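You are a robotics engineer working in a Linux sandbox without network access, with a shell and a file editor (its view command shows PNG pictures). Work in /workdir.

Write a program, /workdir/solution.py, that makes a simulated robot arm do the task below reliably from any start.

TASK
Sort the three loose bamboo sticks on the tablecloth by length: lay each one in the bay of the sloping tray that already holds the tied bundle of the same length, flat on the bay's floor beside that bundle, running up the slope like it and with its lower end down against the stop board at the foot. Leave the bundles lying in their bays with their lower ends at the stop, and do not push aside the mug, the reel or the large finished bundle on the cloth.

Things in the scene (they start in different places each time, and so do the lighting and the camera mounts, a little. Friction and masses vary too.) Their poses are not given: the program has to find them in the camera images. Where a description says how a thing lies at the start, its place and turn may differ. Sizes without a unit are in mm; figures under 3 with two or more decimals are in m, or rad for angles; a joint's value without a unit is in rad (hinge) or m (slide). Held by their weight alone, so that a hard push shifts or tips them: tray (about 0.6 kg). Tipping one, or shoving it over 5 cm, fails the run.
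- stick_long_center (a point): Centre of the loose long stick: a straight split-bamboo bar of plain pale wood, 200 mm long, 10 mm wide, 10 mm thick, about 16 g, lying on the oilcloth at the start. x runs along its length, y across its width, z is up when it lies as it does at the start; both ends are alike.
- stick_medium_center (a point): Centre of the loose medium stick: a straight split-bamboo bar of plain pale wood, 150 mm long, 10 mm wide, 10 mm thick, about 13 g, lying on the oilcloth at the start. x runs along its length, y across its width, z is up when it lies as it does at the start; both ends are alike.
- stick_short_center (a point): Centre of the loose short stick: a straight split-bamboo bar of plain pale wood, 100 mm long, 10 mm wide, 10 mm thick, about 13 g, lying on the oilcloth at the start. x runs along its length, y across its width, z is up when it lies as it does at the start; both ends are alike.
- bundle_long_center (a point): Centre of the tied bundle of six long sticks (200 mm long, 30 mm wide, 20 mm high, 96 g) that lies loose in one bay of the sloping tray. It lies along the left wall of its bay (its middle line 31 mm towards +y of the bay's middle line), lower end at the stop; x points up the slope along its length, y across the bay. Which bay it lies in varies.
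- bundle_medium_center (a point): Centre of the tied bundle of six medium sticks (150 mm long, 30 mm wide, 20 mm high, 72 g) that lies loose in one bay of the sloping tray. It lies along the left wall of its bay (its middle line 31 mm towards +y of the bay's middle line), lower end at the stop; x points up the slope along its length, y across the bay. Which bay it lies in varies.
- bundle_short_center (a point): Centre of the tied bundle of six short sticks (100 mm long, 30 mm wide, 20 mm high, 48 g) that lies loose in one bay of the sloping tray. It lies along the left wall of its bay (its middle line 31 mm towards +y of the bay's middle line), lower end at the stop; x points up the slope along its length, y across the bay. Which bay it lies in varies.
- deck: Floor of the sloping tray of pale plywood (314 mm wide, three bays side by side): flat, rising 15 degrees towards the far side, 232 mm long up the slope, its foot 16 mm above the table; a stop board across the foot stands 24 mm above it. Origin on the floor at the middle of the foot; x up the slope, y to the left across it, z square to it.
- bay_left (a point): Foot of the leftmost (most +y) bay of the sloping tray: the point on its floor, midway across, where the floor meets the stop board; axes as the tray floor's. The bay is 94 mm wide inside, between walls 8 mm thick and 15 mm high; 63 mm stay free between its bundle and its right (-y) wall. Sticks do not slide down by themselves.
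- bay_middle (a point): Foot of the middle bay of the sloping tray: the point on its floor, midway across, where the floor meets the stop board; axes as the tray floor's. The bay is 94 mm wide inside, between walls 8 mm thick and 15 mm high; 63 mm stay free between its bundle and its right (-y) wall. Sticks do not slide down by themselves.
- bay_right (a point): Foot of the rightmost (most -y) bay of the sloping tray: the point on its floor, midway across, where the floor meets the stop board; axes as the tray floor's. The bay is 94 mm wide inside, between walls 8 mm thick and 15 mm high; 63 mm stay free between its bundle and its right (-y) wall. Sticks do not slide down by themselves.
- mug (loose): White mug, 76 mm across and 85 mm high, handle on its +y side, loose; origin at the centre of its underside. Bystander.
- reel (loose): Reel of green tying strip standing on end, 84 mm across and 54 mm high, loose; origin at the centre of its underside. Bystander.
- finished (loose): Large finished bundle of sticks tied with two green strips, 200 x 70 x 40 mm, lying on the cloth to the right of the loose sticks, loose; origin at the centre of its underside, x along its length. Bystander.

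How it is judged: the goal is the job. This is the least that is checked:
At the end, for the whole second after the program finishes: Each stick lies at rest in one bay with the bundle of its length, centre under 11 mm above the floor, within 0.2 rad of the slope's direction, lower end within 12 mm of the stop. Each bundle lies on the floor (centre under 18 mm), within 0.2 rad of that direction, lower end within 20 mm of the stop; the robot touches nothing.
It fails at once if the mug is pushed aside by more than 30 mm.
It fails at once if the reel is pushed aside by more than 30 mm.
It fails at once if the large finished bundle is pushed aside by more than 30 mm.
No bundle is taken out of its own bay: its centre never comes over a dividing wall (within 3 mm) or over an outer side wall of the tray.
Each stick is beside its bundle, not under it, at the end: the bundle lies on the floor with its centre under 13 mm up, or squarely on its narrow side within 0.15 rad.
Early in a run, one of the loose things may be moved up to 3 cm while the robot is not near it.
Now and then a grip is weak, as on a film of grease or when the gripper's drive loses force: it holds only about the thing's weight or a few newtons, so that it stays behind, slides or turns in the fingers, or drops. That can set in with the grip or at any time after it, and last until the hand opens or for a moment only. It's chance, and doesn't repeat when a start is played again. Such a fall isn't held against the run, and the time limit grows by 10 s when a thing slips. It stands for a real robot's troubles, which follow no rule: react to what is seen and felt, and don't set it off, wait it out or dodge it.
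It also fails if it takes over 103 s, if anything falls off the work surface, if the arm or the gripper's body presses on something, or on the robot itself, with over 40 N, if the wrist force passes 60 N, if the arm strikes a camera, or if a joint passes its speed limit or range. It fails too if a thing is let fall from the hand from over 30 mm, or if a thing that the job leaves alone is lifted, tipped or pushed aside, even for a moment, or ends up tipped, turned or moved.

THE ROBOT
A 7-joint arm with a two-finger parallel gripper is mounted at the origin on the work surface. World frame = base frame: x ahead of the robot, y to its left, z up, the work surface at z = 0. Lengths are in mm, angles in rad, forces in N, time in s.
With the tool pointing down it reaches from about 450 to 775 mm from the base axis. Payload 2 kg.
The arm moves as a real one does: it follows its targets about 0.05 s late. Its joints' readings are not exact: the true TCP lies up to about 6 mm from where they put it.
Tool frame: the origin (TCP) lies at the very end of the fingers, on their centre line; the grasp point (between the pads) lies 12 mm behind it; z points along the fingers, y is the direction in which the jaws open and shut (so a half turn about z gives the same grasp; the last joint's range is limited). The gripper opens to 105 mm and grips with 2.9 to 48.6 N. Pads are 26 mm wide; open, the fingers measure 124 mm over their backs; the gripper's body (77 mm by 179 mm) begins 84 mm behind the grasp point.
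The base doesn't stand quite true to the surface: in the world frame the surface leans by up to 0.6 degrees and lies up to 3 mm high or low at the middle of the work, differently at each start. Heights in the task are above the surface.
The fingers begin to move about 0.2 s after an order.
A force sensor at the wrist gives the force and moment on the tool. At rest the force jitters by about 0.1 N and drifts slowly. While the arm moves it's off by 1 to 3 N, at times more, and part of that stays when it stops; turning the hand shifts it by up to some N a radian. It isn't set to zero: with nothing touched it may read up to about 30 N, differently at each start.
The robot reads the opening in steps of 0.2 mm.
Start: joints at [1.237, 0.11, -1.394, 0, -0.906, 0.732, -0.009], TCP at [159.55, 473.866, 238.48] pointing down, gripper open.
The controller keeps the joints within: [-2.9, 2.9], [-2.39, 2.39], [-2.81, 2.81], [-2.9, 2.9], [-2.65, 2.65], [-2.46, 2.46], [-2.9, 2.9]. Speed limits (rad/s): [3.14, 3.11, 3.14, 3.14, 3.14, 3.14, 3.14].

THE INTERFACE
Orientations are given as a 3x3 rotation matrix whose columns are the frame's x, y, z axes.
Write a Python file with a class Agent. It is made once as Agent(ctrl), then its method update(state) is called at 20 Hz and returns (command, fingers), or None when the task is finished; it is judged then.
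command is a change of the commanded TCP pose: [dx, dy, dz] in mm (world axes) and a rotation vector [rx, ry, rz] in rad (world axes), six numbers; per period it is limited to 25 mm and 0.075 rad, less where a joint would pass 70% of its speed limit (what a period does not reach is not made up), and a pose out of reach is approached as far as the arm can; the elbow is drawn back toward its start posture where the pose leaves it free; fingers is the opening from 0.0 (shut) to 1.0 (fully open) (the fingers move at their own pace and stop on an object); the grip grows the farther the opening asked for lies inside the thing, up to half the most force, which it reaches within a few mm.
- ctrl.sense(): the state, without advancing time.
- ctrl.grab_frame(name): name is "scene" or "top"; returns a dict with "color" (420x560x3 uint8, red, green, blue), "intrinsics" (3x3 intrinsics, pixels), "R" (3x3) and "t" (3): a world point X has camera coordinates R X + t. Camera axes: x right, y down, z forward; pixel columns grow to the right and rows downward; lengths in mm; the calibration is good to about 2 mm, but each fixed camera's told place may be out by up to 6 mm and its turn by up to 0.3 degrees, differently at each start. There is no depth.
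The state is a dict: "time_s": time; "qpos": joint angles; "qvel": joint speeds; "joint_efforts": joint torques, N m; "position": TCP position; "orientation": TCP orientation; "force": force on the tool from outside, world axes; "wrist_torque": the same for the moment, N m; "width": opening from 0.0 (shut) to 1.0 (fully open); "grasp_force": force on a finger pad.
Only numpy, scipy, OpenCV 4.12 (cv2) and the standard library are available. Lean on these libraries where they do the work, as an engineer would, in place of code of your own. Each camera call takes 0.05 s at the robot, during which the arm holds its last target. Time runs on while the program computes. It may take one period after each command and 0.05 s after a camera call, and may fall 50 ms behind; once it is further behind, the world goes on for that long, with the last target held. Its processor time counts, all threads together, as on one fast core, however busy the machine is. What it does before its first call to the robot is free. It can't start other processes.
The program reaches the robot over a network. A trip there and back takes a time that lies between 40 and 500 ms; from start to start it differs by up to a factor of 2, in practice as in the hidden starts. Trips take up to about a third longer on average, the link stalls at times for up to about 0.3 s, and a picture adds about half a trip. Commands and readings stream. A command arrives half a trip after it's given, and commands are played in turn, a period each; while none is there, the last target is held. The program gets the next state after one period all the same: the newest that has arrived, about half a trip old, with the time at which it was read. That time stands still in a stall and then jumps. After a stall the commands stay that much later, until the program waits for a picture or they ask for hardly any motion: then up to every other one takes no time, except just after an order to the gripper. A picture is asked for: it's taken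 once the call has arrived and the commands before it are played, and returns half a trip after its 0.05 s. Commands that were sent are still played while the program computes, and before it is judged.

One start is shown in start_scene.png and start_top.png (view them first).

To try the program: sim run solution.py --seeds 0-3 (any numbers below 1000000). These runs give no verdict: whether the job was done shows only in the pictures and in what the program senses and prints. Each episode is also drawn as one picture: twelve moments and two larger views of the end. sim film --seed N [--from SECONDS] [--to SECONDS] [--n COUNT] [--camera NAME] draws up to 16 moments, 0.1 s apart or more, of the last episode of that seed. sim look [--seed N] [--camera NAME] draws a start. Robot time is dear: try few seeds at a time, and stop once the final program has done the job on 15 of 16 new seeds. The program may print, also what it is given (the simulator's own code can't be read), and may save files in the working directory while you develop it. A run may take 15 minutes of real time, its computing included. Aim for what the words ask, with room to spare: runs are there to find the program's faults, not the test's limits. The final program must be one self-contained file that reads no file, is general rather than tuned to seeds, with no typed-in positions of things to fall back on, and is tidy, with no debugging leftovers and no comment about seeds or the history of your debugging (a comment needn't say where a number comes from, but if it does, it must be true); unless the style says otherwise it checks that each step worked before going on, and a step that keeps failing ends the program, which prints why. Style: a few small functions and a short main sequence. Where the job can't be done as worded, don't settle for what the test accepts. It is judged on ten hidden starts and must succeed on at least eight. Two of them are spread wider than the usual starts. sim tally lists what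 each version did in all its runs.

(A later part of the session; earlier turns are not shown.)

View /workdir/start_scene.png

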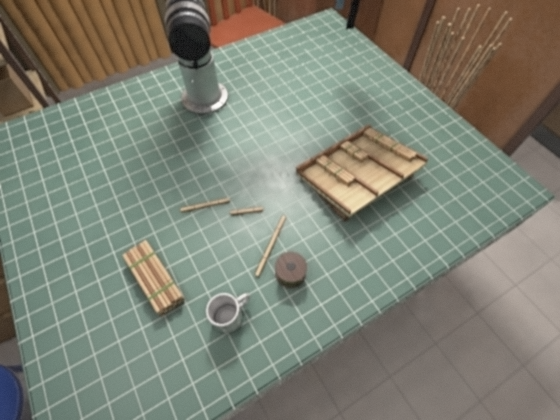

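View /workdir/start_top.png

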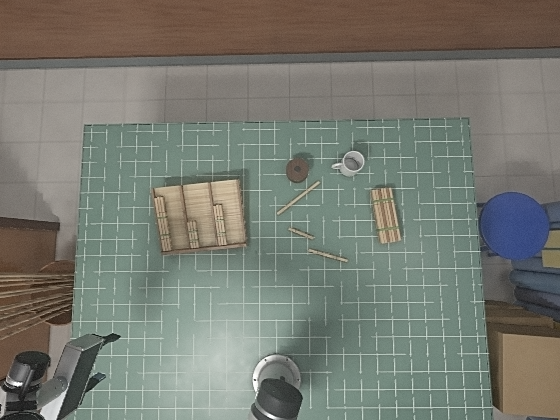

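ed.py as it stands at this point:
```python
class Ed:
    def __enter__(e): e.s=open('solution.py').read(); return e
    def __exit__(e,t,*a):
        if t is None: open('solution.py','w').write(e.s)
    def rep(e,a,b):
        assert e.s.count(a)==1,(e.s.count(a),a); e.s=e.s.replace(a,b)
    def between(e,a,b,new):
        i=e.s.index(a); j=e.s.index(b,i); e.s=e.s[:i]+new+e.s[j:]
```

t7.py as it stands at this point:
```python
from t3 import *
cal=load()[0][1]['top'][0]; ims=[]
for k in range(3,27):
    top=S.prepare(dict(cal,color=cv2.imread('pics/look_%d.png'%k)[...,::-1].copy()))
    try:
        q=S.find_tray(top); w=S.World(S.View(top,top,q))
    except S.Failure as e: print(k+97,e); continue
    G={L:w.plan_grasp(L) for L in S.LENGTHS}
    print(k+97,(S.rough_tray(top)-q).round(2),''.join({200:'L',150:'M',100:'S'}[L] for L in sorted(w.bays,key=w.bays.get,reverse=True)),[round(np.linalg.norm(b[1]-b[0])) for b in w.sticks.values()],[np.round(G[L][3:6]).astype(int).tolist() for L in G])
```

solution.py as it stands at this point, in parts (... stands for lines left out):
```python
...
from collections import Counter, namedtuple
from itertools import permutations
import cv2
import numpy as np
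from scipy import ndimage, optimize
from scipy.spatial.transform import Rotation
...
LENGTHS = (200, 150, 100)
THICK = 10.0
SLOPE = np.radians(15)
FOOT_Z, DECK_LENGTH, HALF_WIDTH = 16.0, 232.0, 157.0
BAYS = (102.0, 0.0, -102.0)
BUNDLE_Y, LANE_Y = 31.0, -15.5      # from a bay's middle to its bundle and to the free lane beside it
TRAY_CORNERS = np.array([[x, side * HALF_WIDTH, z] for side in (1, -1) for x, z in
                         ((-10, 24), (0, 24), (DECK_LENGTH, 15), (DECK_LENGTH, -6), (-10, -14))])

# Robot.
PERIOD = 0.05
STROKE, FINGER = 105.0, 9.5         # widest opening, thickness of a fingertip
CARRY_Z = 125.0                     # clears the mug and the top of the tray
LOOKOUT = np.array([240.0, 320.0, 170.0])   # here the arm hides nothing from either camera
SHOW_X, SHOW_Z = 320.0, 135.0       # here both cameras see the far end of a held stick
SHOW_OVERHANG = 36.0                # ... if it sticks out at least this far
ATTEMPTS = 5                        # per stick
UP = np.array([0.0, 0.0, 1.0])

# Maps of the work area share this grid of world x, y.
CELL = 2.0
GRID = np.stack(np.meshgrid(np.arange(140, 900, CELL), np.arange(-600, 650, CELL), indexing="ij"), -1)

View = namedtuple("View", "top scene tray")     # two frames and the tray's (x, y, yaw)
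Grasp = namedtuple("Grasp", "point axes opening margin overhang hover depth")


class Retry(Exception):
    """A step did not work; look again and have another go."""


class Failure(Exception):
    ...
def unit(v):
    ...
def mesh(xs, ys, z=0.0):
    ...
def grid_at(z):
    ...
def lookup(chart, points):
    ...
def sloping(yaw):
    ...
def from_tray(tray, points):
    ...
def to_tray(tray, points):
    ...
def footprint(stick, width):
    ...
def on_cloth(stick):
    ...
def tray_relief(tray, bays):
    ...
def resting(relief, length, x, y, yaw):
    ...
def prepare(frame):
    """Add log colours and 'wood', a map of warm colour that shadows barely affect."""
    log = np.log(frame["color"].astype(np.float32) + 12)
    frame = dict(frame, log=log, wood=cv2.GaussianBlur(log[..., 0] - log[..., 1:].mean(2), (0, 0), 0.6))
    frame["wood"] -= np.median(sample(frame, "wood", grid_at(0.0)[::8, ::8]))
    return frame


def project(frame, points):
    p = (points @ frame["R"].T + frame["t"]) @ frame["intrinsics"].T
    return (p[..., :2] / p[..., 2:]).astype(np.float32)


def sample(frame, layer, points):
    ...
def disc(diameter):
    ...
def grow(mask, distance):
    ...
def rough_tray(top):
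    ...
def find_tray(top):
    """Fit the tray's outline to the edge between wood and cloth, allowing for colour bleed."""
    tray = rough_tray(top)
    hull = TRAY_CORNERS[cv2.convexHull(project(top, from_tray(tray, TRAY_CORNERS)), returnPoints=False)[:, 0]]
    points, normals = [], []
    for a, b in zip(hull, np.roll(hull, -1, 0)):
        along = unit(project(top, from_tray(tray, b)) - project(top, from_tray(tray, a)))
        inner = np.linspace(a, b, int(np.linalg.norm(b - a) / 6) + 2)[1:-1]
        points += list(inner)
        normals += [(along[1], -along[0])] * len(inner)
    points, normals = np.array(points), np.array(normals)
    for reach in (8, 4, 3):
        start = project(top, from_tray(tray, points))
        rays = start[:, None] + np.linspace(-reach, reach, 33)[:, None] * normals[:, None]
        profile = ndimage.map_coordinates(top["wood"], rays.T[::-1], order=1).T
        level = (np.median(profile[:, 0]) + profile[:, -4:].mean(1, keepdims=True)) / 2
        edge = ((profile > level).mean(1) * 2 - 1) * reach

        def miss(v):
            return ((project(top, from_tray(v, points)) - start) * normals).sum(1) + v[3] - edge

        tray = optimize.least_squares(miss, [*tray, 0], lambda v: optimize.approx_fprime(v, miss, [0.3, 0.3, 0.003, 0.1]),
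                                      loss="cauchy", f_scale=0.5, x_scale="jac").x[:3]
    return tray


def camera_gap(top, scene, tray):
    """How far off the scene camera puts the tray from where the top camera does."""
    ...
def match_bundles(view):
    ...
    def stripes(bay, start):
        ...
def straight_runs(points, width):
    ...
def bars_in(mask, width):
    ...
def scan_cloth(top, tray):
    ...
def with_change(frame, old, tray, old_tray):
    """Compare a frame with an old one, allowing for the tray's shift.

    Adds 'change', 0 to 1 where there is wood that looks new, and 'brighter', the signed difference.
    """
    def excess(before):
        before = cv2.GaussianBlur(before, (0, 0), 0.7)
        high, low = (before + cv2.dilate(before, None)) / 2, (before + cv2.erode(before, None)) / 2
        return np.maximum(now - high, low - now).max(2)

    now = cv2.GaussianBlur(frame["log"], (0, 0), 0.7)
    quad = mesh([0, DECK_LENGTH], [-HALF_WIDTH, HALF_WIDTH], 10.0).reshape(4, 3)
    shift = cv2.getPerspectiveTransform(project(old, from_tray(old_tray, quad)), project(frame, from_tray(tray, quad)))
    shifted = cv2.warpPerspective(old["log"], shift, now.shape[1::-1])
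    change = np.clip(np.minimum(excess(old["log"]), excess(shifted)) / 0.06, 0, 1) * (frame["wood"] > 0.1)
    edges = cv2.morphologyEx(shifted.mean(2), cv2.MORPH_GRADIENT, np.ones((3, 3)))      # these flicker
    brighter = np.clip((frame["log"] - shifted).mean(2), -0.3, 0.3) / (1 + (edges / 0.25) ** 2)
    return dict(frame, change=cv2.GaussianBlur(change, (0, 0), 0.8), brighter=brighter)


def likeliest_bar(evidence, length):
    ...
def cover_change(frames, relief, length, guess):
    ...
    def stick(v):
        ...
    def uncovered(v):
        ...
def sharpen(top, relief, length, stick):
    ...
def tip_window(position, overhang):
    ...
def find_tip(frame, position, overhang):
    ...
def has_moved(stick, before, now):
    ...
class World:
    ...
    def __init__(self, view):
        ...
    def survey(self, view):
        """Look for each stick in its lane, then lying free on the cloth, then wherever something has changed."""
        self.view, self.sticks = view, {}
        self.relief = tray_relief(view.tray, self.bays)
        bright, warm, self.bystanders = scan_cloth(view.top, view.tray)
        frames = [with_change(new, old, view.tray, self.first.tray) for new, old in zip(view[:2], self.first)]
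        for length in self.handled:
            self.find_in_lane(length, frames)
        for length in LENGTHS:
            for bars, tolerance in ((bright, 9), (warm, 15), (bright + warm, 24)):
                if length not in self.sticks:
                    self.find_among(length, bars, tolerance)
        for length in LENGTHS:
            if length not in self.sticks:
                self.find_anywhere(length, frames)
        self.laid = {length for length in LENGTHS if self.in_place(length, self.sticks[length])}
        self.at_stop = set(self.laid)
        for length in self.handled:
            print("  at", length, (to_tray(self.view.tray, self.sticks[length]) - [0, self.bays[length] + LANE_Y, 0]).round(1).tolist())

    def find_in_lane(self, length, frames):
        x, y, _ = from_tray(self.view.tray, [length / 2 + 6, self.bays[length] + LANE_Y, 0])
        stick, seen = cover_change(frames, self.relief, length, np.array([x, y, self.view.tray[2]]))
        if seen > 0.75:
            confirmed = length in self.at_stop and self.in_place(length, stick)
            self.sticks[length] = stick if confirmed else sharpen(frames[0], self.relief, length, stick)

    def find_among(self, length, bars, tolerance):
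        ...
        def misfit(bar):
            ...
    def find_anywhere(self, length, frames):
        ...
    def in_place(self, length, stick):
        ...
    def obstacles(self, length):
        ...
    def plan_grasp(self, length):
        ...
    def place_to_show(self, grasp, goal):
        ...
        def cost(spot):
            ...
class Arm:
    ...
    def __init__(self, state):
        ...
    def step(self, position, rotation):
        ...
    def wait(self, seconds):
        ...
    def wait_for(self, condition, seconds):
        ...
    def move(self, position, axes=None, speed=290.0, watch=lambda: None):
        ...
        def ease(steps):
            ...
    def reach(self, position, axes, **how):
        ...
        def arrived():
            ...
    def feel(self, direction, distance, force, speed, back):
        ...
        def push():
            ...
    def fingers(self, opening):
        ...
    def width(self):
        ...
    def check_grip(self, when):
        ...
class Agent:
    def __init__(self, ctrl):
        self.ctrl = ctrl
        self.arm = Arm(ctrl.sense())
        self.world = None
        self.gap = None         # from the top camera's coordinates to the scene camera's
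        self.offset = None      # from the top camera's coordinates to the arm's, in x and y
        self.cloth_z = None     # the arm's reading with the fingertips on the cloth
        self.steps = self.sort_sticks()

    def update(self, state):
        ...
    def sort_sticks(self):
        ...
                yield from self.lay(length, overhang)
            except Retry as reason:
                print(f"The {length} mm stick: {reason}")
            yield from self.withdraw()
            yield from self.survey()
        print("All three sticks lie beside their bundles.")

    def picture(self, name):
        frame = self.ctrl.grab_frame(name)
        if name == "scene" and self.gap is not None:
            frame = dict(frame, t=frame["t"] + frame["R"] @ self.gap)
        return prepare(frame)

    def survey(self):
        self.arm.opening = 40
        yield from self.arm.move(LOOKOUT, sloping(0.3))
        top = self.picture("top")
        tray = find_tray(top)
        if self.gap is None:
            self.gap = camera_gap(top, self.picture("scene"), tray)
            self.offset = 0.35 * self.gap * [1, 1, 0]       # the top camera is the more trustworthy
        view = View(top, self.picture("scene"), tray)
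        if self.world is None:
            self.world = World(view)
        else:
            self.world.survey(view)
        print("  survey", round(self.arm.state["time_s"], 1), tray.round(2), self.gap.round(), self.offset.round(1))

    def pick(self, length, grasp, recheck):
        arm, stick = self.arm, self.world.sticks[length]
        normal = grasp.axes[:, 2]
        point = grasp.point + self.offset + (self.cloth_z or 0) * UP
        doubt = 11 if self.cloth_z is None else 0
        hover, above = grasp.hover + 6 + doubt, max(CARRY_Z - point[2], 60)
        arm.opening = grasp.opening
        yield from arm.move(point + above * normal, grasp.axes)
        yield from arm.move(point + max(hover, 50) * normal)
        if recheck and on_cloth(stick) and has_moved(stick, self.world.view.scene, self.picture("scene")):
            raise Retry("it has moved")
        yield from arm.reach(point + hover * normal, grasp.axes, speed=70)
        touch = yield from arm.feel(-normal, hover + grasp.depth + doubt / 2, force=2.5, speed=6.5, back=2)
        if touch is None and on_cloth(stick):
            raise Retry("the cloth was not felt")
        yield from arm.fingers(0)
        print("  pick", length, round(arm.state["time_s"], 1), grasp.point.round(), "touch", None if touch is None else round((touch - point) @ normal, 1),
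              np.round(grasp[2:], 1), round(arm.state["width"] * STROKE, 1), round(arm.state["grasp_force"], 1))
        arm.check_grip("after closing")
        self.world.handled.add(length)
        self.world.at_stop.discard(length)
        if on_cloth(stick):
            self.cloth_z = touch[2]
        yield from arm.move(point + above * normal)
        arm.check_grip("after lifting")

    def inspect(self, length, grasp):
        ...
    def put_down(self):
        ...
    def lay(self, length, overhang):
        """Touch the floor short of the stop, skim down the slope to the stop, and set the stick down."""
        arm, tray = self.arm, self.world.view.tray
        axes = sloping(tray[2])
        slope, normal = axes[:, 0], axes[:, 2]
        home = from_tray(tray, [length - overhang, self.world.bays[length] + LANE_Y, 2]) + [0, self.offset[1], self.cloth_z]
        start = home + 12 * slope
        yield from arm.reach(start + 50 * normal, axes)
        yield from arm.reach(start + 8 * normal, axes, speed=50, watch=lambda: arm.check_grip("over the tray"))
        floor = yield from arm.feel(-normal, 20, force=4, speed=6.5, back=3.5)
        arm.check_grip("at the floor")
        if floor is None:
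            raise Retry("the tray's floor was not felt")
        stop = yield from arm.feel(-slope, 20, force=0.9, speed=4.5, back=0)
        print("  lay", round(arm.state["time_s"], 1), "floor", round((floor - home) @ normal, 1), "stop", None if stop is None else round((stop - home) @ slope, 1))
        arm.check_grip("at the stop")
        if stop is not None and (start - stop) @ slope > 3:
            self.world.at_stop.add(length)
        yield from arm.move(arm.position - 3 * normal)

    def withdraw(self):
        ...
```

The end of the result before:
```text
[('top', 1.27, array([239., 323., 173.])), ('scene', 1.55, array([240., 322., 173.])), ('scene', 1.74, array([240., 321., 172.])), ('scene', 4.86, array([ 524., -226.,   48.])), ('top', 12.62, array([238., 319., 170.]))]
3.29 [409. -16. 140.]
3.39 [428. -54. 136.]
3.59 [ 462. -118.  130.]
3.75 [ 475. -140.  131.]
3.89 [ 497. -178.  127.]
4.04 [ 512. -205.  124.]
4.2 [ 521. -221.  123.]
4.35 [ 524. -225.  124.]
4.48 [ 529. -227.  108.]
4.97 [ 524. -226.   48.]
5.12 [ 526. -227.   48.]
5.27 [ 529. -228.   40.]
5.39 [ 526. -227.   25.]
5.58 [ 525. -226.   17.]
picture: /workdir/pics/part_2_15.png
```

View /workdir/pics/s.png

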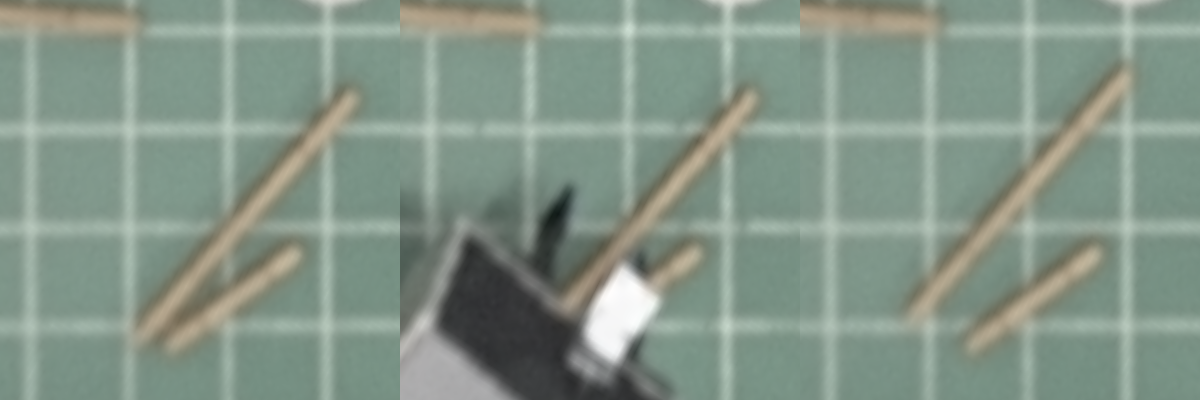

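```bash
cd /workdir; mv data/r_* runs; python3 - <<'E'
from ed import Ed
import re
with Ed() as e:
    e.between('    def picture(self','    def pick(','''    def picture(self, name):
        frame = prepare(self.ctrl.grab_frame(name))
        return shifted(frame, self.gap) if name == "scene" else frame

    def survey(self):
        self.arm.opening = 40
        yield from self.arm.move(LOOKOUT, sloping(0.3))
        scene, top = self.picture("scene"), self.picture("top")     # in this order, has_moved misses nothing
        tray = find_tray(top)
        if self.world is None:
            self.gap = camera_gap(top, scene, tray)
            self.offset = 0.35 * self.gap * [1, 1, 0]       # the top camera is the more trustworthy of the two
            self.world = World(View(top, shifted(scene, self.gap), tray))
        else:
            self.world.survey(View(top, scene, tray))

''')
    e.rep('self.gap = None         #','self.gap = np.zeros(3)  #')
    e.rep('''def project(''','''def shifted(frame, gap):
    return dict(frame, t=frame["t"] + frame["R"] @ gap)


def project(''')
    e.rep('shifted = cv2.warpPerspective','aligned = cv2.warpPerspective')
    e.s=e.s.replace('excess(shifted)','excess(aligned)').replace('shifted.mean(2)','aligned.mean(2)').replace('- shifted).mean','- aligned).mean')
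    e.rep('home + 12 * slope','home + 16 * slope')
    e.rep('feel(-slope, 20,','feel(-slope, 22,')
    e.rep('(start - stop) @ slope > 3','(start - stop) @ slope > 5')
    e.rep('''        if on_cloth(stick):
            self.cloth_z''','''        if on_cloth(stick) and abs(touch[2] - point[2]) < 6 + doubt:
            self.cloth_z''')
    e.between('        print("  pick"','        arm.check_grip("after closing")','')
    e.between('        for length in self.handled:\n            print','\n    def find_in_lane','')
    e.s=re.sub(r' *print\("  .*\n','',e.s)
E
sed -n '/^# -* what lies/,$p' solution.py; awk 'length>120{print FILENAME": "FNR}' solution.py; wc -l solution.py
```

```text
# ---------------------------------------------------------------- what lies where

class World:
    """What the latest survey found, in the top camera's coordinates."""

    def __init__(self, view):
        self.first = view
        self.bays = match_bundles(view)
        self.handled = set()        # the sticks that have been gripped
        self.at_stop = set()        # those known to have met the stop since they were last gripped
        self.survey(view)

    def survey(self, view):
        """Look for each stick in its lane, then lying free on the cloth, then wherever something has changed."""
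        self.view, self.sticks = view, {}
        self.relief = tray_relief(view.tray, self.bays)
        bright, warm, self.bystanders = scan_cloth(view.top, view.tray)
        frames = [with_change(new, old, view.tray, self.first.tray) for new, old in zip(view[:2], self.first)]
        for length in self.handled:
            self.find_in_lane(length, frames)
        for length in LENGTHS:
            for bars, tolerance in ((bright, 9), (warm, 15), (bright + warm, 24)):
                if length not in self.sticks:
                    self.find_among(length, bars, tolerance)
        for length in LENGTHS:
            if length not in self.sticks:
                self.find_anywhere(length, frames)
        self.laid = {length for length in LENGTHS if self.in_place(length, self.sticks[length])}
        self.at_stop = set(self.laid)

    def find_in_lane(self, length, frames):
        x, y, _ = from_tray(self.view.tray, [length / 2 + 6, self.bays[length] + LANE_Y, 0])
        stick, seen = cover_change(frames, self.relief, length, np.array([x, y, self.view.tray[2]]))
        if seen > 0.75:
            confirmed = length in self.at_stop and self.in_place(length, stick)
            self.sticks[length] = stick if confirmed else sharpen(frames[0], self.relief, length, stick)

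    def find_among(self, length, bars, tolerance):
        """Take the bar nearest in length that is not part of a stick found already."""
        def misfit(bar):
            taken = any(lookup(footprint(other, 16) * 1.0, np.linspace(*bar)).mean() > 0.6 for other in self.sticks.values())
            return np.inf if taken else abs(np.linalg.norm(bar[1] - bar[0]) - length)

        if bars and misfit(best := min(bars, key=misfit)) < tolerance:
            self.sticks[length] = best

    def find_anywhere(self, length, frames):
        evidence = sum(sample(frame, "change", grid_at(self.relief + 8)) for frame in frames)
        for other in self.sticks.values():
            evidence[footprint(other, 36)] = 0
        stick, seen = cover_change(frames, self.relief, length, likeliest_bar(evidence, length))
        if seen < 0.35:
            raise Failure(f"the {length} mm stick is nowhere to be seen")
        self.sticks[length] = sharpen(frames[0], self.relief, length, stick)

    def in_place(self, length, stick):
        low, high = sorted(to_tray(self.view.tray, stick) - [0, self.bays[length] + LANE_Y, 0], key=lambda p: p[0])
        # Shadows blur how far up the slope a stick lies, so a touch on the stop counts for more than the picture.
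        down = -6 < low[0] < 22 if length in self.at_stop else abs(low[0]) < 7 and max(low[2], high[2]) < THICK
        return down and abs(high[1] - low[1]) < 0.13 * length and max(abs(low[1]), abs(high[1])) < 30

    def obstacles(self, length):
        """Height map of everything but this stick."""
        chart = np.where(self.bystanders & ~footprint(self.sticks[length], 16), 60.0, self.relief)
        for other in set(LENGTHS) - {length}:
            chart = chart + THICK * footprint(self.sticks[other], THICK)
        return chart

    def plan_grasp(self, length):
        """A grasp near the stick's middle with as much room as possible on both sides of each finger."""
        stick, chart = self.sticks[length], self.obstacles(length)
        centre, axis = stick.mean(0), unit(stick[1] - stick[0])
        axis = axis * np.sign(axis[0] or 1)
        side = unit(np.cross(sloping(self.view.tray[2])[:, 2] if lookup(self.relief, centre[None])[0] > 0 else UP, axis))
        axes = np.c_[axis, side, np.cross(axis, side)]
        across = np.arange(4.0, 47)
        options = []
        for offset in np.linspace(-1, 1, 13) * (length / 2 - 23):
            point = centre + axes @ [offset, 0, -THICK / 2]
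            sides = [point + mesh(np.arange(-18.0, 19, CELL), sign * across) @ axes.T for sign in (1, -1)]
            rise = np.array([(lookup(chart, points) - points[..., 2]).max(0) for points in sides])
            free = np.where(rise > 4, across, across[-1]).min(1)
            left, right = np.clip((free - THICK / 2 - FINGER) / 2, 2, None)
            bridging = rise[:, 6:20].max() < -6
            graze = max(rise[0, across < left + 21].max(), rise[1, across < right + 21].max(),
                        THICK * (min(left, right) < 7))
            options.append(Grasp(point + side * (left - right) / 2, axes, THICK + left + right, min(left, right),
                                 length / 2 - offset, graze, 8 if bridging else 12))
        return max(options, key=lambda g: min(g.margin, 11) - 0.06 * abs(g.overhang - length / 2)
                   - 2 * (g.overhang < SHOW_OVERHANG))

    def place_to_show(self, grasp, goal):
        """The spot on the way to the goal where the held stick's far end has bare cloth behind it."""
        def cost(spot):
            window = tip_window(spot, grasp.overhang)[::3, ::3]
            clutter = sum((sample(frame, "wood", window) > 0.12).sum() for frame in self.view[:2])
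            return np.linalg.norm(spot - grasp.point) + np.linalg.norm(spot - goal) + 20 * clutter

        return min((np.array([SHOW_X, y, SHOW_Z]) for y in range(-240, 200, 20)), key=cost)


# ---------------------------------------------------------------- motion

class Arm:
    """Motions as generators that yield one (command, fingers) a period."""

    def __init__(self, state):
        self.state = state
        self.position, self.rotation = state["position"], state["orientation"]     # as commanded
        self.opening = STROKE

    def step(self, position, rotation):
        command = np.r_[position - self.position, Rotation.from_matrix(rotation @ self.rotation.T).as_rotvec()]
        self.position, self.rotation = position, rotation
        yield command, self.opening / STROKE

    def wait(self, seconds):
        for _ in range(round(seconds / PERIOD)):
            yield from self.step(self.position, self.rotation)

    def wait_for(self, condition, seconds):
        for _ in range(round(seconds / PERIOD)):
            if condition():
                return True
            yield from self.wait(PERIOD)
        return False

    def move(self, position, axes=None, speed=290.0, watch=lambda: None):
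        """Ease along a straight line; the fingers end up pointing against the z of the given axes."""
        def ease(steps):
            return (1 - np.cos(np.linspace(0, np.pi, steps + 1))) / 2

        start, first = self.position, self.rotation
        turn = Rotation.from_matrix((first if axes is None else axes * [-1, 1, -1]) @ first.T).as_rotvec()
        path = start + np.outer(ease(20), position - start)
        base_angle = np.arctan2(path[:, 1], path[:, 0])
        joint_rate = 20 * np.abs(np.diff([base_angle, base_angle - turn[2] * ease(20)])).max()      # base and wrist
        distance = np.linalg.norm(position - start)
        seconds = max(distance / speed, np.sqrt(distance / 300), np.linalg.norm(turn) / 0.9, joint_rate / 1.85, PERIOD)
        for u in ease(int(np.ceil(seconds / PERIOD)))[1:]:
            watch()
            yield from self.step(start + u * (position - start), Rotation.from_rotvec(u * turn).as_matrix() @ first)

    def reach(self, position, axes, **how):
        """Move, wait until the arm is there, and make up for any motion that the controller cut short."""
        def arrived():
            if np.linalg.norm(self.state["force"] - free) > 15:
                raise Retry("the hand ran into something")
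            return (np.linalg.norm(self.state["position"] - position) < 3 and np.abs(self.state["qvel"]).max() < 0.04
                    and Rotation.from_matrix(self.state["orientation"] @ self.rotation.T).magnitude() < 0.015)

        free = self.state["force"]
        for _ in range(3):
            yield from self.move(position, axes, **how)
            if (yield from self.wait_for(arrived, 1.5)):
                return
            self.position, self.rotation = self.state["position"], self.state["orientation"]
        raise Failure(f"the arm cannot get to {position.round()}")

    def feel(self, direction, distance, force, speed, back):
        """Creep until something pushes back with this force, then draw back so far.

        Returns the place of the touch, or None if there was none within the distance.
        """
        def push():
            return (rest - self.state["force"]) @ direction

        forces = []
        for _ in range(3):
            yield from self.wait(PERIOD)
            forces.append(self.state["force"])
        rest, start = np.mean(forces, 0), self.position
        for _ in range(int((distance / speed + 3) / PERIOD)):
            lead = (self.position - self.state["position"]) @ direction
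            if push() > force:
                touch = self.position - lead * direction
                yield from self.step(touch - back * direction, self.rotation)
                yield from self.wait_for(lambda: not back or (touch - self.state["position"]) @ direction > back / 3, 1.5)
                return touch
            if (self.state["position"] - start) @ direction > distance:
                break
            # The target never gets far ahead of the arm, so a stalled link cannot build up a hard push.
            yield from self.step(self.position + direction * speed * PERIOD * (lead < 3.3), self.rotation)
        return None

    def fingers(self, opening):
        """Open or shut the fingers and wait until they have done so or have met something."""
        self.opening = opening
        yield from self.wait(0.4)
        yield from self.wait_for(lambda: abs(self.width() - opening) < 2
                                 or (opening == 0 and self.state["grasp_force"] > 15), 1.2)

    def width(self):
        return self.state["width"] * STROKE

    def check_grip(self, when):
        if not 0.88 * THICK < self.width() < 1.5 * THICK:
            raise Retry(f"no stick in the hand {when}")


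# ---------------------------------------------------------------- the job

class Agent:
    def __init__(self, ctrl):
        self.ctrl = ctrl
        self.arm = Arm(ctrl.sense())
        self.world = None
        self.gap = np.zeros(3)  # from the top camera's coordinates to the scene camera's
        self.offset = None      # from the top camera's coordinates to the arm's, in x and y
        self.cloth_z = None     # the arm's reading with the fingertips on the cloth
        self.steps = self.sort_sticks()

    def update(self, state):
        self.arm.state = state
        try:
            return next(self.steps, None)
        except Failure as reason:
            print("Giving up:", reason)
            return None

    def sort_sticks(self):
        attempts = Counter()
        yield from self.survey()
        while todo := set(LENGTHS) - self.world.laid:
            grasps = {length: self.world.plan_grasp(length) for length in todo}
            length = max(todo, key=lambda n: (grasps[n].margin > 3, attempts[n] > 0, min(grasps[n].margin, 11), n))
            attempts[length] += 1
            if attempts[length] > ATTEMPTS:
                raise Failure(f"the {length} mm stick is not in its place after {ATTEMPTS} attempts")
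            try:
                yield from self.pick(length, grasps[length], recheck=attempts[length] <= 2)
                overhang = yield from self.inspect(length, grasps[length])
                yield from self.lay(length, overhang)
            except Retry as reason:
                print(f"The {length} mm stick: {reason}")
            yield from self.withdraw()
            yield from self.survey()
        print("All three sticks lie beside their bundles.")

    def picture(self, name):
        frame = prepare(self.ctrl.grab_frame(name))
        return shifted(frame, self.gap) if name == "scene" else frame

    def survey(self):
        self.arm.opening = 40
        yield from self.arm.move(LOOKOUT, sloping(0.3))
        scene, top = self.picture("scene"), self.picture("top")     # in this order, has_moved misses nothing
        tray = find_tray(top)
        if self.world is None:
            self.gap = camera_gap(top, scene, tray)
            self.offset = 0.35 * self.gap * [1, 1, 0]       # the top camera is the more trustworthy of the two
            self.world = World(View(top, shifted(scene, self.gap), tray))
        else:
            self.world.survey(View(top, scene, tray))

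    def pick(self, length, grasp, recheck):
        arm, stick = self.arm, self.world.sticks[length]
        normal = grasp.axes[:, 2]
        point = grasp.point + self.offset + (self.cloth_z or 0) * UP
        doubt = 11 if self.cloth_z is None else 0
        hover, above = grasp.hover + 6 + doubt, max(CARRY_Z - point[2], 60)
        arm.opening = grasp.opening
        yield from arm.move(point + above * normal, grasp.axes)
        yield from arm.move(point + max(hover, 50) * normal)
        if recheck and on_cloth(stick) and has_moved(stick, self.world.view.scene, self.picture("scene")):
            raise Retry("it has moved")
        yield from arm.reach(point + hover * normal, grasp.axes, speed=70)
        touch = yield from arm.feel(-normal, hover + grasp.depth + doubt / 2, force=2.5, speed=6.5, back=2)
        if touch is None and on_cloth(stick):
            raise Retry("the cloth was not felt")
        yield from arm.fingers(0)
        arm.check_grip("after closing")
        self.world.handled.add(length)
        self.world.at_stop.discard(length)
        if on_cloth(stick) and abs(touch[2] - point[2]) < 6 + doubt:
            self.cloth_z = touch[2]
        yield from arm.move(point + above * normal)
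        arm.check_grip("after lifting")

    def inspect(self, length, grasp):
        """Show the stick to both cameras; returns how far its far end is ahead of the TCP."""
        arm = self.arm
        if grasp.overhang < SHOW_OVERHANG:
            return grasp.overhang
        spot = self.world.place_to_show(grasp, from_tray(self.world.view.tray, [length / 2, self.world.bays[length], 0]))
        yield from arm.reach(spot, sloping(0))
        arm.check_grip("on the way")
        tips = [find_tip(self.picture(name), arm.state["position"] - self.cloth_z * UP, grasp.overhang) for name in ("top", "scene")]
        yield from arm.wait(PERIOD)
        arm.check_grip("on the way")
        if (any(tip is None for tip in tips) or np.linalg.norm(tips[0] - tips[1]) > 25
                or abs(tips[0][0] - grasp.overhang) > 35):
            yield from self.put_down()
            raise Retry("it has turned or slid in the fingers")
        self.offset[1] = -tips[0][1]
        return tips[0][0]

    def put_down(self):
        """Set the stick on the cloth, holding it lightly so that it can turn flat."""
        arm = self.arm
        arm.opening = THICK - 0.8
        yield from arm.move(np.r_[arm.position[:2], self.cloth_z + 14], np.eye(3), speed=70)
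        yield from arm.feel(-UP, 20, force=2.5, speed=6.5, back=1.5)

    def lay(self, length, overhang):
        """Touch the floor short of the stop, skim down the slope to the stop, and set the stick down."""
        arm, tray = self.arm, self.world.view.tray
        axes = sloping(tray[2])
        slope, normal = axes[:, 0], axes[:, 2]
        home = from_tray(tray, [length - overhang, self.world.bays[length] + LANE_Y, 2]) + [0, self.offset[1], self.cloth_z]
        start = home + 16 * slope
        yield from arm.reach(start + 50 * normal, axes)
        yield from arm.reach(start + 8 * normal, axes, speed=50, watch=lambda: arm.check_grip("over the tray"))
        floor = yield from arm.feel(-normal, 20, force=4, speed=6.5, back=3.5)
        arm.check_grip("at the floor")
        if floor is None:
            raise Retry("the tray's floor was not felt")
        stop = yield from arm.feel(-slope, 22, force=0.9, speed=4.5, back=0)
        arm.check_grip("at the stop")
        if stop is not None and (start - stop) @ slope > 5:
            self.world.at_stop.add(length)
        yield from arm.move(arm.position - 3 * normal)

    def withdraw(self):
        """Let go without knocking the neighbours and rise clear of everything."""
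        arm = self.arm
        if arm.opening < THICK and arm.width() > THICK / 2:
            yield from arm.fingers(arm.width() + 8)
        if arm.position[2] < CARRY_Z:
            yield from arm.move(arm.position - arm.rotation[:, 2] * (CARRY_Z - arm.position[2]))
solution.py: 180
solution.py: 388
solution.py: 421
solution.py: 525
solution.py: 632
solution.py: 635
solution.py: 657
677 solution.py
```

```bash
cd /workdir; python3 - <<'E'
from ed import Ed
with Ed() as e:
    e.rep('''            taken = any(lookup(footprint(other, 16) * 1.0, np.linspace(*bar)).mean() > 0.6 for other in self.sticks.values())
''','''            taken = any(lookup(footprint(other, 16) * 1.0, np.linspace(*bar)).mean() > 0.6
                        for other in self.sticks.values())
''')
    e.between('    def plan_grasp','    def place_to_show','''    def plan_grasp(self, length):
        """The grasp with room for the fingers that is nearest the stick's middle and within reach."""
        def merit(grasp):
            return (min(grasp.margin, 11) - 0.06 * abs(grasp.overhang - length / 2)
                    - 2 * (grasp.overhang < SHOW_OVERHANG) - 0.2 * max(np.linalg.norm(grasp.point) - REACH, 0))

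        stick, chart = self.sticks[length], self.obstacles(length)
        centre, axis = stick.mean(0), unit(stick[1] - stick[0])
        axis = np.copysign(1, axis[0]) * axis
        ground = sloping(self.view.tray[2])[:, 2] if lookup(self.relief, centre[None])[0] > 0 else UP
        side = unit(np.cross(ground, axis))
        axes = np.c_[axis, side, np.cross(axis, side)]
        return max((fit_fingers(chart, centre + axes @ [ahead, 0, -THICK / 2], axes, length / 2 - ahead)
                    for ahead in np.linspace(-1, 1, 13) * (length / 2 - 23)), key=merit)

''')
    e.rep('''class World:''','''def fit_fingers(chart, point, axes, overhang):
    """The grasp at this point of a stick's underside that puts each finger midway in the gap on its side."""
    across = np.arange(4.0, 47)
    sides = [point + mesh(np.arange(-18.0, 19, CELL), sign * across) @ axes.T for sign in (1, -1)]
    rise = np.array([(lookup(chart, points) - points[..., 2]).max(0) for points in sides])
    free = np.where(rise > 4, across, across[-1]).min(1)
    left, right = np.clip((free - THICK / 2 - FINGER) / 2, 2, None)
    margin = min(left, right)
    graze = max(rise[0, across < left + 21].max(), rise[1, across < right + 21].max(), THICK * (margin < 7))
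    bridging = rise[:, 6:20].max() < -6
    return Grasp(point + axes[:, 1] * (left - right) / 2, axes, THICK + left + right, margin, overhang,
                 graze, 8 if bridging else 12)


class World:''')
    e.rep('''Grasp = namedtuple("Grasp", "point axes opening margin overhang hover depth")''','''# margin: room on either side of a finger; overhang: how much of the stick lies ahead of the TCP;
# graze: height of what a finger that is a little off might land on; depth: how far below the stick to feel.
Grasp = namedtuple("Grasp", "point axes opening margin overhang graze depth")''')
    e.rep('CARRY_Z = 125.0 ','REACH = 755.0                       # a little short of the limit with the tool pointing down\nCARRY_Z = 125.0 ')
    e.rep('''                yield from self.wait_for(lambda: not back or (touch - self.state["position"]) @ direction > back / 3, 1.5)
''','''                if back:
                    yield from self.wait_for(lambda: (touch - self.state["position"]) @ direction > back / 3, 1.5)
''')
    e.rep('''        def push():
            return (rest - self.state["force"]) @ direction

''','')
    e.rep('if push() > force','if (rest - self.state["force"]) @ direction > force')
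    e.rep('''        self.cloth_z = None     # the arm's reading with the fingertips on the cloth
''','''        self.cloth_z = 0.0      # the arm's reading with the fingertips on the cloth
        self.doubt = 11.0       # extra allowance on cloth_z until the cloth has been touched
''')
    e.rep('''        scene, top = self.picture("scene"), self.picture("top")     # in this order, has_moved misses nothing
''','''        # The scene picture comes first, so that whatever moves after the top one differs from it.
        scene, top = self.picture("scene"), self.picture("top")
''')
    e.rep('''    def survey(self):
''','''    def survey(self):
        """Stand aside and find the tray and the sticks."""
''')
    e.between('    def pick(self','    def put_down','''    def pick(self, length, grasp, recheck):
        """Feel down to what the stick lies on, grip it and lift it."""
        arm, stick = self.arm, self.world.sticks[length]
        normal = grasp.axes[:, 2]
        point = grasp.point + self.offset + self.cloth_z * UP
        hover, above = grasp.graze + 6 + self.doubt, max(CARRY_Z - point[2], 60)
        arm.opening = grasp.opening
        yield from arm.move(point + above * normal, grasp.axes)
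        yield from arm.move(point + max(hover, 50) * normal)
        if recheck and on_cloth(stick) and has_moved(stick, self.world.view.scene, self.picture("scene")):
            raise Retry("something has moved beside the hand")
        yield from arm.reach(point + hover * normal, grasp.axes, speed=70)
        touch = yield from arm.feel(-normal, hover + grasp.depth + self.doubt / 2, force=2.5, speed=6.5, back=2)
        if touch is None and on_cloth(stick):
            raise Retry("the cloth was not felt")
        yield from arm.fingers(0)
        arm.check_grip("after closing")
        self.world.handled.add(length)
        self.world.at_stop.discard(length)
        if on_cloth(stick) and abs(touch[2] - point[2]) < 6 + self.doubt:
            self.cloth_z, self.doubt = touch[2], 0.0
        yield from arm.move(point + above * normal)
        arm.check_grip("after lifting")

    def inspect(self, length, grasp):
        """Show the stick to both cameras; returns how far its far end is ahead of the TCP."""
        arm, world = self.arm, self.world
        if grasp.overhang < SHOW_OVERHANG:
            return grasp.overhang
        goal = from_tray(world.view.tray, [length / 2, world.bays[length], 0])
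        yield from arm.reach(world.place_to_show(grasp, goal), sloping(0))
        arm.check_grip("on the way")
        held_at = arm.state["position"] - self.cloth_z * UP
        top, scene = (find_tip(self.picture(name), held_at, grasp.overhang) for name in ("top", "scene"))
        yield from arm.wait(PERIOD)
        arm.check_grip("on the way")
        if top is None or scene is None or np.linalg.norm(top - scene) > 25 or abs(top[0] - grasp.overhang) > 35:
            yield from self.put_down()
            raise Retry("it has turned or slid in the fingers")
        self.offset[1] = -top[1]
        return top[0]

''')
    e.rep('''        home = from_tray(tray, [length - overhang, self.world.bays[length] + LANE_Y, 2]) + [0, self.offset[1], self.cloth_z]
        start = home + 16 * slope
''','''        start = from_tray(tray, [length - overhang + 16, self.world.bays[length] + LANE_Y, 2])
        start += [0, self.offset[1], self.cloth_z]
''')
    e.rep('''            self.world.at_stop.add(length)
''','''            self.world.at_stop.add(length)
            print(f"The {length} mm stick met the stop after {(start - stop) @ slope:.0f} mm")
''')
    e.rep('''        stop = yield from arm.feel(-slope''','''        # The tray slides under very little force, hence the light touch and the short search.
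        stop = yield from arm.feel(-slope''')
    e.rep('''        tray = optimize.least_squares(miss, [*tray, 0], lambda v: optimize.approx_fprime(v, miss, [0.3, 0.3, 0.003, 0.1]),
                                      loss="cauchy", f_scale=0.5, x_scale="jac").x[:3]''','''        def slopes(v):
            return optimize.approx_fprime(v, miss, [0.3, 0.3, 0.003, 0.1])

        tray = optimize.least_squares(miss, [*tray, 0], slopes, loss="cauchy", f_scale=0.5, x_scale="jac").x[:3]''')
    e.rep('what lies where','what lies where, and how to take hold of it')
E
sed -n '1,/^# -* what lies/p' solution.py; awk 'length>120{print FILENAME": "FNR}' solution.py; python3 -m pyflakes solution.py; python3 t7.py | head -3
```

```text
"""Lay three bamboo sticks in the tray bays that hold the bundles of the same length.

The cameras say where things are to within several millimetres; the heights of the cloth and
of the tray's floor, and the place of the stop board, are then found by touch. After every
attempt the scene is surveyed afresh, so a stick that slipped is fetched from wherever it lies.
Lengths are in mm, angles in rad, forces in N. A stick is a 2x3 array: the ends of its axis.
"""
from collections import Counter, namedtuple
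from itertools import permutations

import cv2
import numpy as np
from scipy import ndimage, optimize
from scipy.spatial.transform import Rotation

# Sticks and tray. Tray coordinates: x up the slope from the stop, y to the left, z off the floor.
LENGTHS = (200, 150, 100)
THICK = 10.0
SLOPE = np.radians(15)
FOOT_Z, DECK_LENGTH, HALF_WIDTH = 16.0, 232.0, 157.0
BAYS = (102.0, 0.0, -102.0)
BUNDLE_Y, LANE_Y = 31.0, -15.5      # from a bay's middle to its bundle and to the free lane beside it
TRAY_CORNERS = np.array([[x, side * HALF_WIDTH, z] for side in (1, -1) for x, z in
                         ((-10, 24), (0, 24), (DECK_LENGTH, 15), (DECK_LENGTH, -6), (-10, -14))])

# Robot.
PERIOD = 0.05
STROKE, FINGER = 105.0, 9.5         # widest opening, thickness of a fingertip
REACH = 755.0                       # a little short of the limit with the tool pointing down
CARRY_Z = 125.0                     # clears the mug and the top of the tray
LOOKOUT = np.array([240.0, 320.0, 170.0])   # here the arm hides nothing from either camera
SHOW_X, SHOW_Z = 320.0, 135.0       # here both cameras see the far end of a held stick
SHOW_OVERHANG = 36.0                # ... if it sticks out at least this far
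ATTEMPTS = 5                        # per stick
UP = np.array([0.0, 0.0, 1.0])

# Maps of the work area share this grid of world x, y.
CELL = 2.0
GRID = np.stack(np.meshgrid(np.arange(140, 900, CELL), np.arange(-600, 650, CELL), indexing="ij"), -1)

View = namedtuple("View", "top scene tray")     # two frames and the tray's (x, y, yaw)
# margin: room on either side of a finger; overhang: how much of the stick lies ahead of the TCP;
# graze: height of what a finger that is a little off might land on; depth: how far below the stick to feel.
Grasp = namedtuple("Grasp", "point axes opening margin overhang graze depth")


class Retry(Exception):
    """A step did not work; look again and have another go."""


class Failure(Exception):
    """The job cannot go on."""


# ---------------------------------------------------------------- geometry

def unit(v):
    return v / np.linalg.norm(v)


def mesh(xs, ys, z=0.0):
    return np.stack(np.broadcast_arrays(np.asarray(xs)[:, None], np.asarray(ys)[None], z), -1)


def grid_at(z):
    return mesh(GRID[:, 0, 0], GRID[0, :, 1], z)


def lookup(chart, points):
    """Values of a map on GRID under the given world points."""
    return ndimage.map_coordinates(chart, np.moveaxis((points[..., :2] - GRID[0, 0]) / CELL, -1, 0), order=1)


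def sloping(yaw):
    return Rotation.from_euler("ZY", [yaw, -SLOPE]).as_matrix()


def from_tray(tray, points):
    return np.asarray(points) @ sloping(tray[2]).T + [tray[0], tray[1], FOOT_Z]


def to_tray(tray, points):
    return (points - [tray[0], tray[1], FOOT_Z]) @ sloping(tray[2])


def footprint(stick, width):
    """Mask on GRID of a band along a stick."""
    a, b = np.round((stick[:, 1::-1] - GRID[0, 0, ::-1]) / CELL).astype(int).tolist()
    return cv2.line(np.zeros(GRID.shape[:2], np.uint8), a, b, 1, int(width / CELL)) > 0


def on_cloth(stick):
    return stick[:, 2].max() < THICK


def tray_relief(tray, bays):
    """Height map of the tray with its walls and bundles; zero on the cloth."""
    yaw = tray[2]
    ahead, y = np.moveaxis((GRID - tray[:2]) @ [[np.cos(yaw), -np.sin(yaw)], [np.sin(yaw), np.cos(yaw)]], -1, 0)
    x = ahead / np.cos(SLOPE)
    height = np.full(x.shape, 15.0)
    for length, bay in bays.items():
        height[np.abs(y - bay) < 47] = 0
        height[(np.abs(y - bay - BUNDLE_Y) < 16) & (x < length)] = 20
    height[x < -3] = 24
    inside = (np.abs(y) < HALF_WIDTH) & (x > -16) & (x < DECK_LENGTH)
    return inside * (FOOT_Z + x * np.sin(SLOPE) + height / np.cos(SLOPE))


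def resting(relief, length, x, y, yaw):
    """The stick centred over x, y, let down on the relief as low as it goes."""
    heading = np.array([np.cos(yaw), np.sin(yaw)])
    along = np.linspace(-0.47, 0.47, 48) * length
    slopes = np.linspace(-0.8, 0.8, 81)
    lifts = (lookup(relief, [x, y] + along[:, None] * heading) - slopes[:, None] * along).max(1)
    best = lifts.argmin()
    return [x, y, lifts[best] + THICK / 2] + np.outer([-length / 2, length / 2], unit(np.r_[heading, slopes[best]]))


# ---------------------------------------------------------------- vision

def prepare(frame):
    """Add log colours and 'wood', a map of warm colour that shadows barely affect."""
    log = np.log(frame["color"].astype(np.float32) + 12)
    frame = dict(frame, log=log, wood=cv2.GaussianBlur(log[..., 0] - log[..., 1:].mean(2), (0, 0), 0.6))
    frame["wood"] -= np.median(sample(frame, "wood", grid_at(0.0)[::8, ::8]))
    return frame


def shifted(frame, gap):
    return dict(frame, t=frame["t"] + frame["R"] @ gap)


def project(frame, points):
    p = (points @ frame["R"].T + frame["t"]) @ frame["intrinsics"].T
    return (p[..., :2] / p[..., 2:]).astype(np.float32)


def sample(frame, layer, points):
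    return cv2.remap(frame[layer], project(frame, points), None, cv2.INTER_LINEAR, borderMode=cv2.BORDER_REPLICATE)


def disc(diameter):
    return cv2.getStructuringElement(cv2.MORPH_ELLIPSE, (int(diameter / CELL) | 1,) * 2)


def grow(mask, distance):
    return cv2.dilate(np.uint8(mask), np.ones((2 * int(distance / CELL) + 1,) * 2)) > 0


def rough_tray(top):
    """The tray's pose from the wooden blob of its size."""
    blobs = cv2.morphologyEx((sample(top, "wood", grid_at(45.0)) > 0.18).astype(np.uint8), cv2.MORPH_OPEN, disc(110))
    for outline in cv2.findContours(blobs, cv2.RETR_EXTERNAL, cv2.CHAIN_APPROX_SIMPLE)[0]:
        centre, size, angle = cv2.minAreaRect(GRID[outline[:, 0, 1], outline[:, 0, 0]].astype(np.float32))
        if abs(min(size) - 240) < 40 and abs(max(size) - 320) < 40:
            yaw = np.radians((angle + 90 * (size[0] > size[1]) + 90) % 180 - 90)
            return np.array([centre[0] - 110 * np.cos(yaw), centre[1] - 110 * np.sin(yaw), yaw])
    raise Failure("the tray is not in view")


def find_tray(top):
    """Fit the tray's outline to the edge between wood and cloth, allowing for colour bleed."""
    tray = rough_tray(top)
    hull = TRAY_CORNERS[cv2.convexHull(project(top, from_tray(tray, TRAY_CORNERS)), returnPoints=False)[:, 0]]
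    points, normals = [], []
    for a, b in zip(hull, np.roll(hull, -1, 0)):
        along = unit(project(top, from_tray(tray, b)) - project(top, from_tray(tray, a)))
        inner = np.linspace(a, b, int(np.linalg.norm(b - a) / 6) + 2)[1:-1]
        points += list(inner)
        normals += [(along[1], -along[0])] * len(inner)
    points, normals = np.array(points), np.array(normals)
    for reach in (8, 4, 3):
        start = project(top, from_tray(tray, points))
        rays = start[:, None] + np.linspace(-reach, reach, 33)[:, None] * normals[:, None]
        profile = ndimage.map_coordinates(top["wood"], rays.T[::-1], order=1).T
        level = (np.median(profile[:, 0]) + profile[:, -4:].mean(1, keepdims=True)) / 2
        edge = ((profile > level).mean(1) * 2 - 1) * reach

        def miss(v):
            return ((project(top, from_tray(v, points)) - start) * normals).sum(1) + v[3] - edge

        def slopes(v):
            return optimize.approx_fprime(v, miss, [0.3, 0.3, 0.003, 0.1])

        tray = optimize.least_squares(miss, [*tray, 0], slopes, loss="cauchy", f_scale=0.5, x_scale="jac").x[:3]
    return tray


def camera_gap(top, scene, tray):
    """How far off the scene camera puts the tray from where the top camera does."""
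    deck = from_tray(tray, mesh(np.arange(-30.0, 260), np.arange(-190.0, 190), 12.0))
    template = sample(top, "wood", deck)[40:-50, 30:-45]
    match = cv2.matchTemplate(sample(scene, "wood", deck), template, cv2.TM_CCOEFF_NORMED)
    i, j = np.unravel_index(match.argmax(), match.shape)
    return sloping(tray[2]) @ [i - 40, j - 30, 0]


def match_bundles(view):
    """Each length's bay, told by how far up the slope the bundles' lengthwise stripes run."""
    def stripes(bay, start):
        patch = mesh(np.arange(start, start + 38, CELL), bay + np.arange(12, 38, CELL), 20.0)
        return np.abs(np.diff(sample(view.top, "log", from_tray(view.tray, patch)).mean(2), 2, axis=1)).mean()

    energy = np.array([[stripes(bay, start) for start in (108, 158)] for bay in BAYS])
    order = max(permutations(range(3)), key=lambda o: energy[o[0]].sum() + energy[o[1], 0])
    return {length: BAYS[bay] for length, bay in zip(LENGTHS, order)}


def straight_runs(points, width):
    """Split a cloud of cells into straight bars of about this width; yields them as sticks on the cloth."""
    angles = np.radians(np.arange(0, 180, 1.5))
    normals = np.stack([np.cos(angles), np.sin(angles)])
    while len(points) > 60:
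        across = points @ normals
        bins = np.round((across - across.min()) / CELL).astype(int)
        votes = np.stack([np.bincount(b, minlength=bins.max() + 1) for b in bins.T]).astype(float)
        votes = ndimage.gaussian_filter1d(votes, width / 4 / CELL, mode="constant")
        k, j = np.unravel_index(votes.argmax(), votes.shape)
        near = np.flatnonzero(np.abs(bins[:, k] - j) * CELL <= 0.65 * width)
        along = points[near] @ [-normals[1, k], normals[0, k]]
        run = max(np.split(near[along.argsort()], np.flatnonzero(np.diff(np.sort(along)) > 2 * width) + 1), key=len)
        centre = points[run].mean(0)
        axis = np.linalg.svd(points[run] - centre, full_matrices=False)[2][0]
        along = (points[run] - centre) @ axis
        if len(run) * CELL ** 2 > 6 * np.ptp(along):
            yield np.c_[centre + np.outer([along.min(), along.max()], axis), [THICK / 2] * 2]
        points = np.delete(points, run, 0)


def bars_in(mask, width):
    blobs = ndimage.value_indices(ndimage.label(grow(mask, 2))[0] * mask, ignore_value=0)
    return [bar for cells in blobs.values() for bar in straight_runs(GRID[cells], width)]


def scan_cloth(top, tray):
    """The bars on the cloth as told by brightness and as told by colour, and a mask of the bystanders.

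    Brightness is sharp enough to part a stick from a close neighbour; colour is blurred but survives glare.
    """
    points = grid_at(8.0)
    wood = cv2.GaussianBlur(sample(top, "wood", points), (0, 0), 1)
    light = cv2.GaussianBlur(sample(top, "log", points) @ np.float32([0.3, 0.6, 0.1]), (0, 0), 0.8)
    outline = cv2.convexHull(np.int32(16 * project(top, from_tray(tray, TRAY_CORNERS))))
    top = dict(top, tray=cv2.fillConvexPoly(np.zeros_like(top["wood"]), outline, 1, shift=4))
    parked_arm = (GRID[..., 0] < LOOKOUT[0] + 10) & (GRID[..., 1] > LOOKOUT[1] - 70)
    hidden = (sample(top, "tray", points) > 0.2) | parked_arm

    glare = cv2.morphologyEx(wood, cv2.MORPH_OPEN, np.ones((65, 65)))
    broad = cv2.morphologyEx(wood, cv2.MORPH_OPEN, disc(54))
    bulky = (broad - glare > 0.06) & (broad > cv2.dilate(broad, np.ones((21, 21))) / 2) & ~hidden
    bulky = grow(cv2.morphologyEx(np.uint8(bulky), cv2.MORPH_OPEN, disc(36)), 2)
    white = cv2.morphologyEx(cv2.morphologyEx(light, cv2.MORPH_OPEN, disc(6)), cv2.MORPH_TOPHAT, disc(30)) > 0.3
    with_handle = ndimage.binary_propagation(bulky, mask=bulky | (white & (wood < 0.13)))

    bright = (cv2.morphologyEx(light, cv2.MORPH_TOPHAT, disc(18)) > 0.13) & (wood > 0.1) & ~bulky & ~hidden
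    warm = (wood - broad > 0.065) & ~grow(bulky | hidden, 4)
    return bars_in(bright, 10), bars_in(warm, 18), with_handle


def with_change(frame, old, tray, old_tray):
    """Compare a frame with an old one, allowing for the tray's shift.

    Adds 'change', 0 to 1 where there is wood that looks new, and 'brighter', the signed difference.
    """
    def excess(before):
        before = cv2.GaussianBlur(before, (0, 0), 0.7)
        high, low = (before + cv2.dilate(before, None)) / 2, (before + cv2.erode(before, None)) / 2
        return np.maximum(now - high, low - now).max(2)

    now = cv2.GaussianBlur(frame["log"], (0, 0), 0.7)
    quad = mesh([0, DECK_LENGTH], [-HALF_WIDTH, HALF_WIDTH], 10.0).reshape(4, 3)
    shift = cv2.getPerspectiveTransform(project(old, from_tray(old_tray, quad)), project(frame, from_tray(tray, quad)))
    aligned = cv2.warpPerspective(old["log"], shift, now.shape[1::-1])
    change = np.clip(np.minimum(excess(old["log"]), excess(aligned)) / 0.06, 0, 1) * (frame["wood"] > 0.1)
    edges = cv2.morphologyEx(aligned.mean(2), cv2.MORPH_GRADIENT, np.ones((3, 3)))      # these flicker
    brighter = np.clip((frame["log"] - aligned).mean(2), -0.3, 0.3) / (1 + (edges / 0.25) ** 2)
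    return dict(frame, change=cv2.GaussianBlur(change, (0, 0), 0.8), brighter=brighter)


def likeliest_bar(evidence, length):
    """The x, y, yaw of the bar of this length that covers the most evidence."""
    coarse = np.float32(evidence[::2, ::2])
    half = int(length / CELL / 4)
    found = []
    for yaw in np.radians(np.arange(-90, 90, 4)):
        dx, dy = round(half * np.cos(yaw)), round(half * np.sin(yaw))
        kernel = cv2.line(np.zeros((2 * half + 1,) * 2, np.float32), (half - dy, half - dx), (half + dy, half + dx), 1)
        _, score, _, (j, i) = cv2.minMaxLoc(cv2.filter2D(coarse, -1, kernel / kernel.sum()))
        found.append((score, *GRID[2 * i, 2 * j], yaw))
    return np.array(max(found)[1:])


def cover_change(frames, relief, length, guess):
    """Shift a resting stick until it covers the change in both frames; returns it and the share covered."""
    def stick(v):
        return resting(relief, length, v[0], v[1], v[2] / length)

    def uncovered(v):
        line = np.linspace(*stick(v), 50)[None]
        return 1 - np.mean([sample(frame, "change", line).mean() for frame in frames])

    start = guess * [1, 1, length]
    fit = optimize.minimize(uncovered, start, method="Nelder-Mead", options=dict(
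        initial_simplex=start + 6 * np.vstack([np.zeros(3), np.eye(3)]), xatol=0.5, fatol=2e-3))
    return stick(fit.x), 1 - fit.fun


def sharpen(top, relief, length, stick):
    """The change includes the stick's shadow: move on to its top face, which is lighter than its rim."""
    template = np.zeros((length + 9, 19), np.float32)
    template[4:-4, :4] = template[4:-4, -4:] = -1 / 8
    template[4:-4, 6:13] = 1 / 7
    template[:3, 6:13] = template[-3:, 6:13] = -0.5
    template[5:8, 6:13] = template[-8:-5, 6:13] = 0.5 + 1 / 7
    ahead, aside = np.arange(-20.0, 21), np.arange(-14.0, 15)
    patch = mesh(np.arange(-length / 2 - 24, length / 2 + 25), np.arange(-23.0, 24), THICK / 2)
    found = []
    for turn in np.arange(-14, 15, 2) / length:
        axis = Rotation.from_rotvec(turn * UP).apply(unit(stick[1] - stick[0]))
        side = unit(np.cross(UP, axis))
        image = sample(top, "brighter", stick.mean(0) + patch @ [axis, side, np.cross(axis, side)])
        _, score, _, (j, i) = cv2.minMaxLoc(cv2.matchTemplate(image, template, cv2.TM_CCORR))
        found.append((score, *(stick.mean(0) + ahead[i] * axis + aside[j] * side)[:2], np.arctan2(axis[1], axis[0])))
    return resting(relief, length, *max(found)[1:])


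def tip_window(position, overhang):
    """Points in the plane of a stick held up for show at this TCP position, around its far end."""
    return position + mesh(np.arange(18.0, overhang + 40), np.arange(-30.0, 31), 5.0) @ sloping(0).T


def find_tip(frame, position, overhang):
    """How far ahead and to the left of the TCP the held stick's far end appears."""
    wood = cv2.GaussianBlur(sample(frame, "wood", tip_window(position, overhang)), (0, 0), 1.5)
    ridge = wood - cv2.morphologyEx(wood, cv2.MORPH_OPEN, np.ones((1, 35), np.uint8))
    if ridge.max() < 0.07:
        return None
    labels = ndimage.label(ridge > ridge.max() / 2)[0]
    rows, columns = np.nonzero(labels == labels.flat[ridge.argmax()])
    return np.array([rows.max() + 18.0, columns[rows > rows.max() - 15].mean() - 30])


def has_moved(stick, before, now):
    """Whether wood has appeared near the stick where there was none. The hand may hide part of it."""
    axis, half = unit(stick[1] - stick[0]), np.linalg.norm(stick[1] - stick[0]) / 2
    near = stick.mean(0) + mesh(np.arange(-half - 40, half + 40), np.arange(-40.0, 41)) @ [axis, np.cross(UP, axis), UP]
    warmer = sample(now, "wood", near) - sample(before, "wood", near)
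    redder = (sample(now, "log", near) - sample(before, "log", near))[..., 0]
    return ((warmer > 0.16) & (redder > -0.2) & (sample(now, "wood", near) > 0.19)).sum() > 80


# ---------------------------------------------------------------- what lies where, and how to take hold of it
100 [1.71 0.08 0.02] MLS [197, 146, 92] [[11, 113, 0], [16, 75, 0], [16, 50, 0]]
101 [0.2  5.24 0.  ] SML [200, 149, 94] [[16, 100, 0], [16, 75, 0], [16, 50, 0]]
102 [-1.33  4.22  0.  ] SLM [191, 144, 95] [[16, 100, 0], [16, 75, 0], [12, 68, 0]]
```

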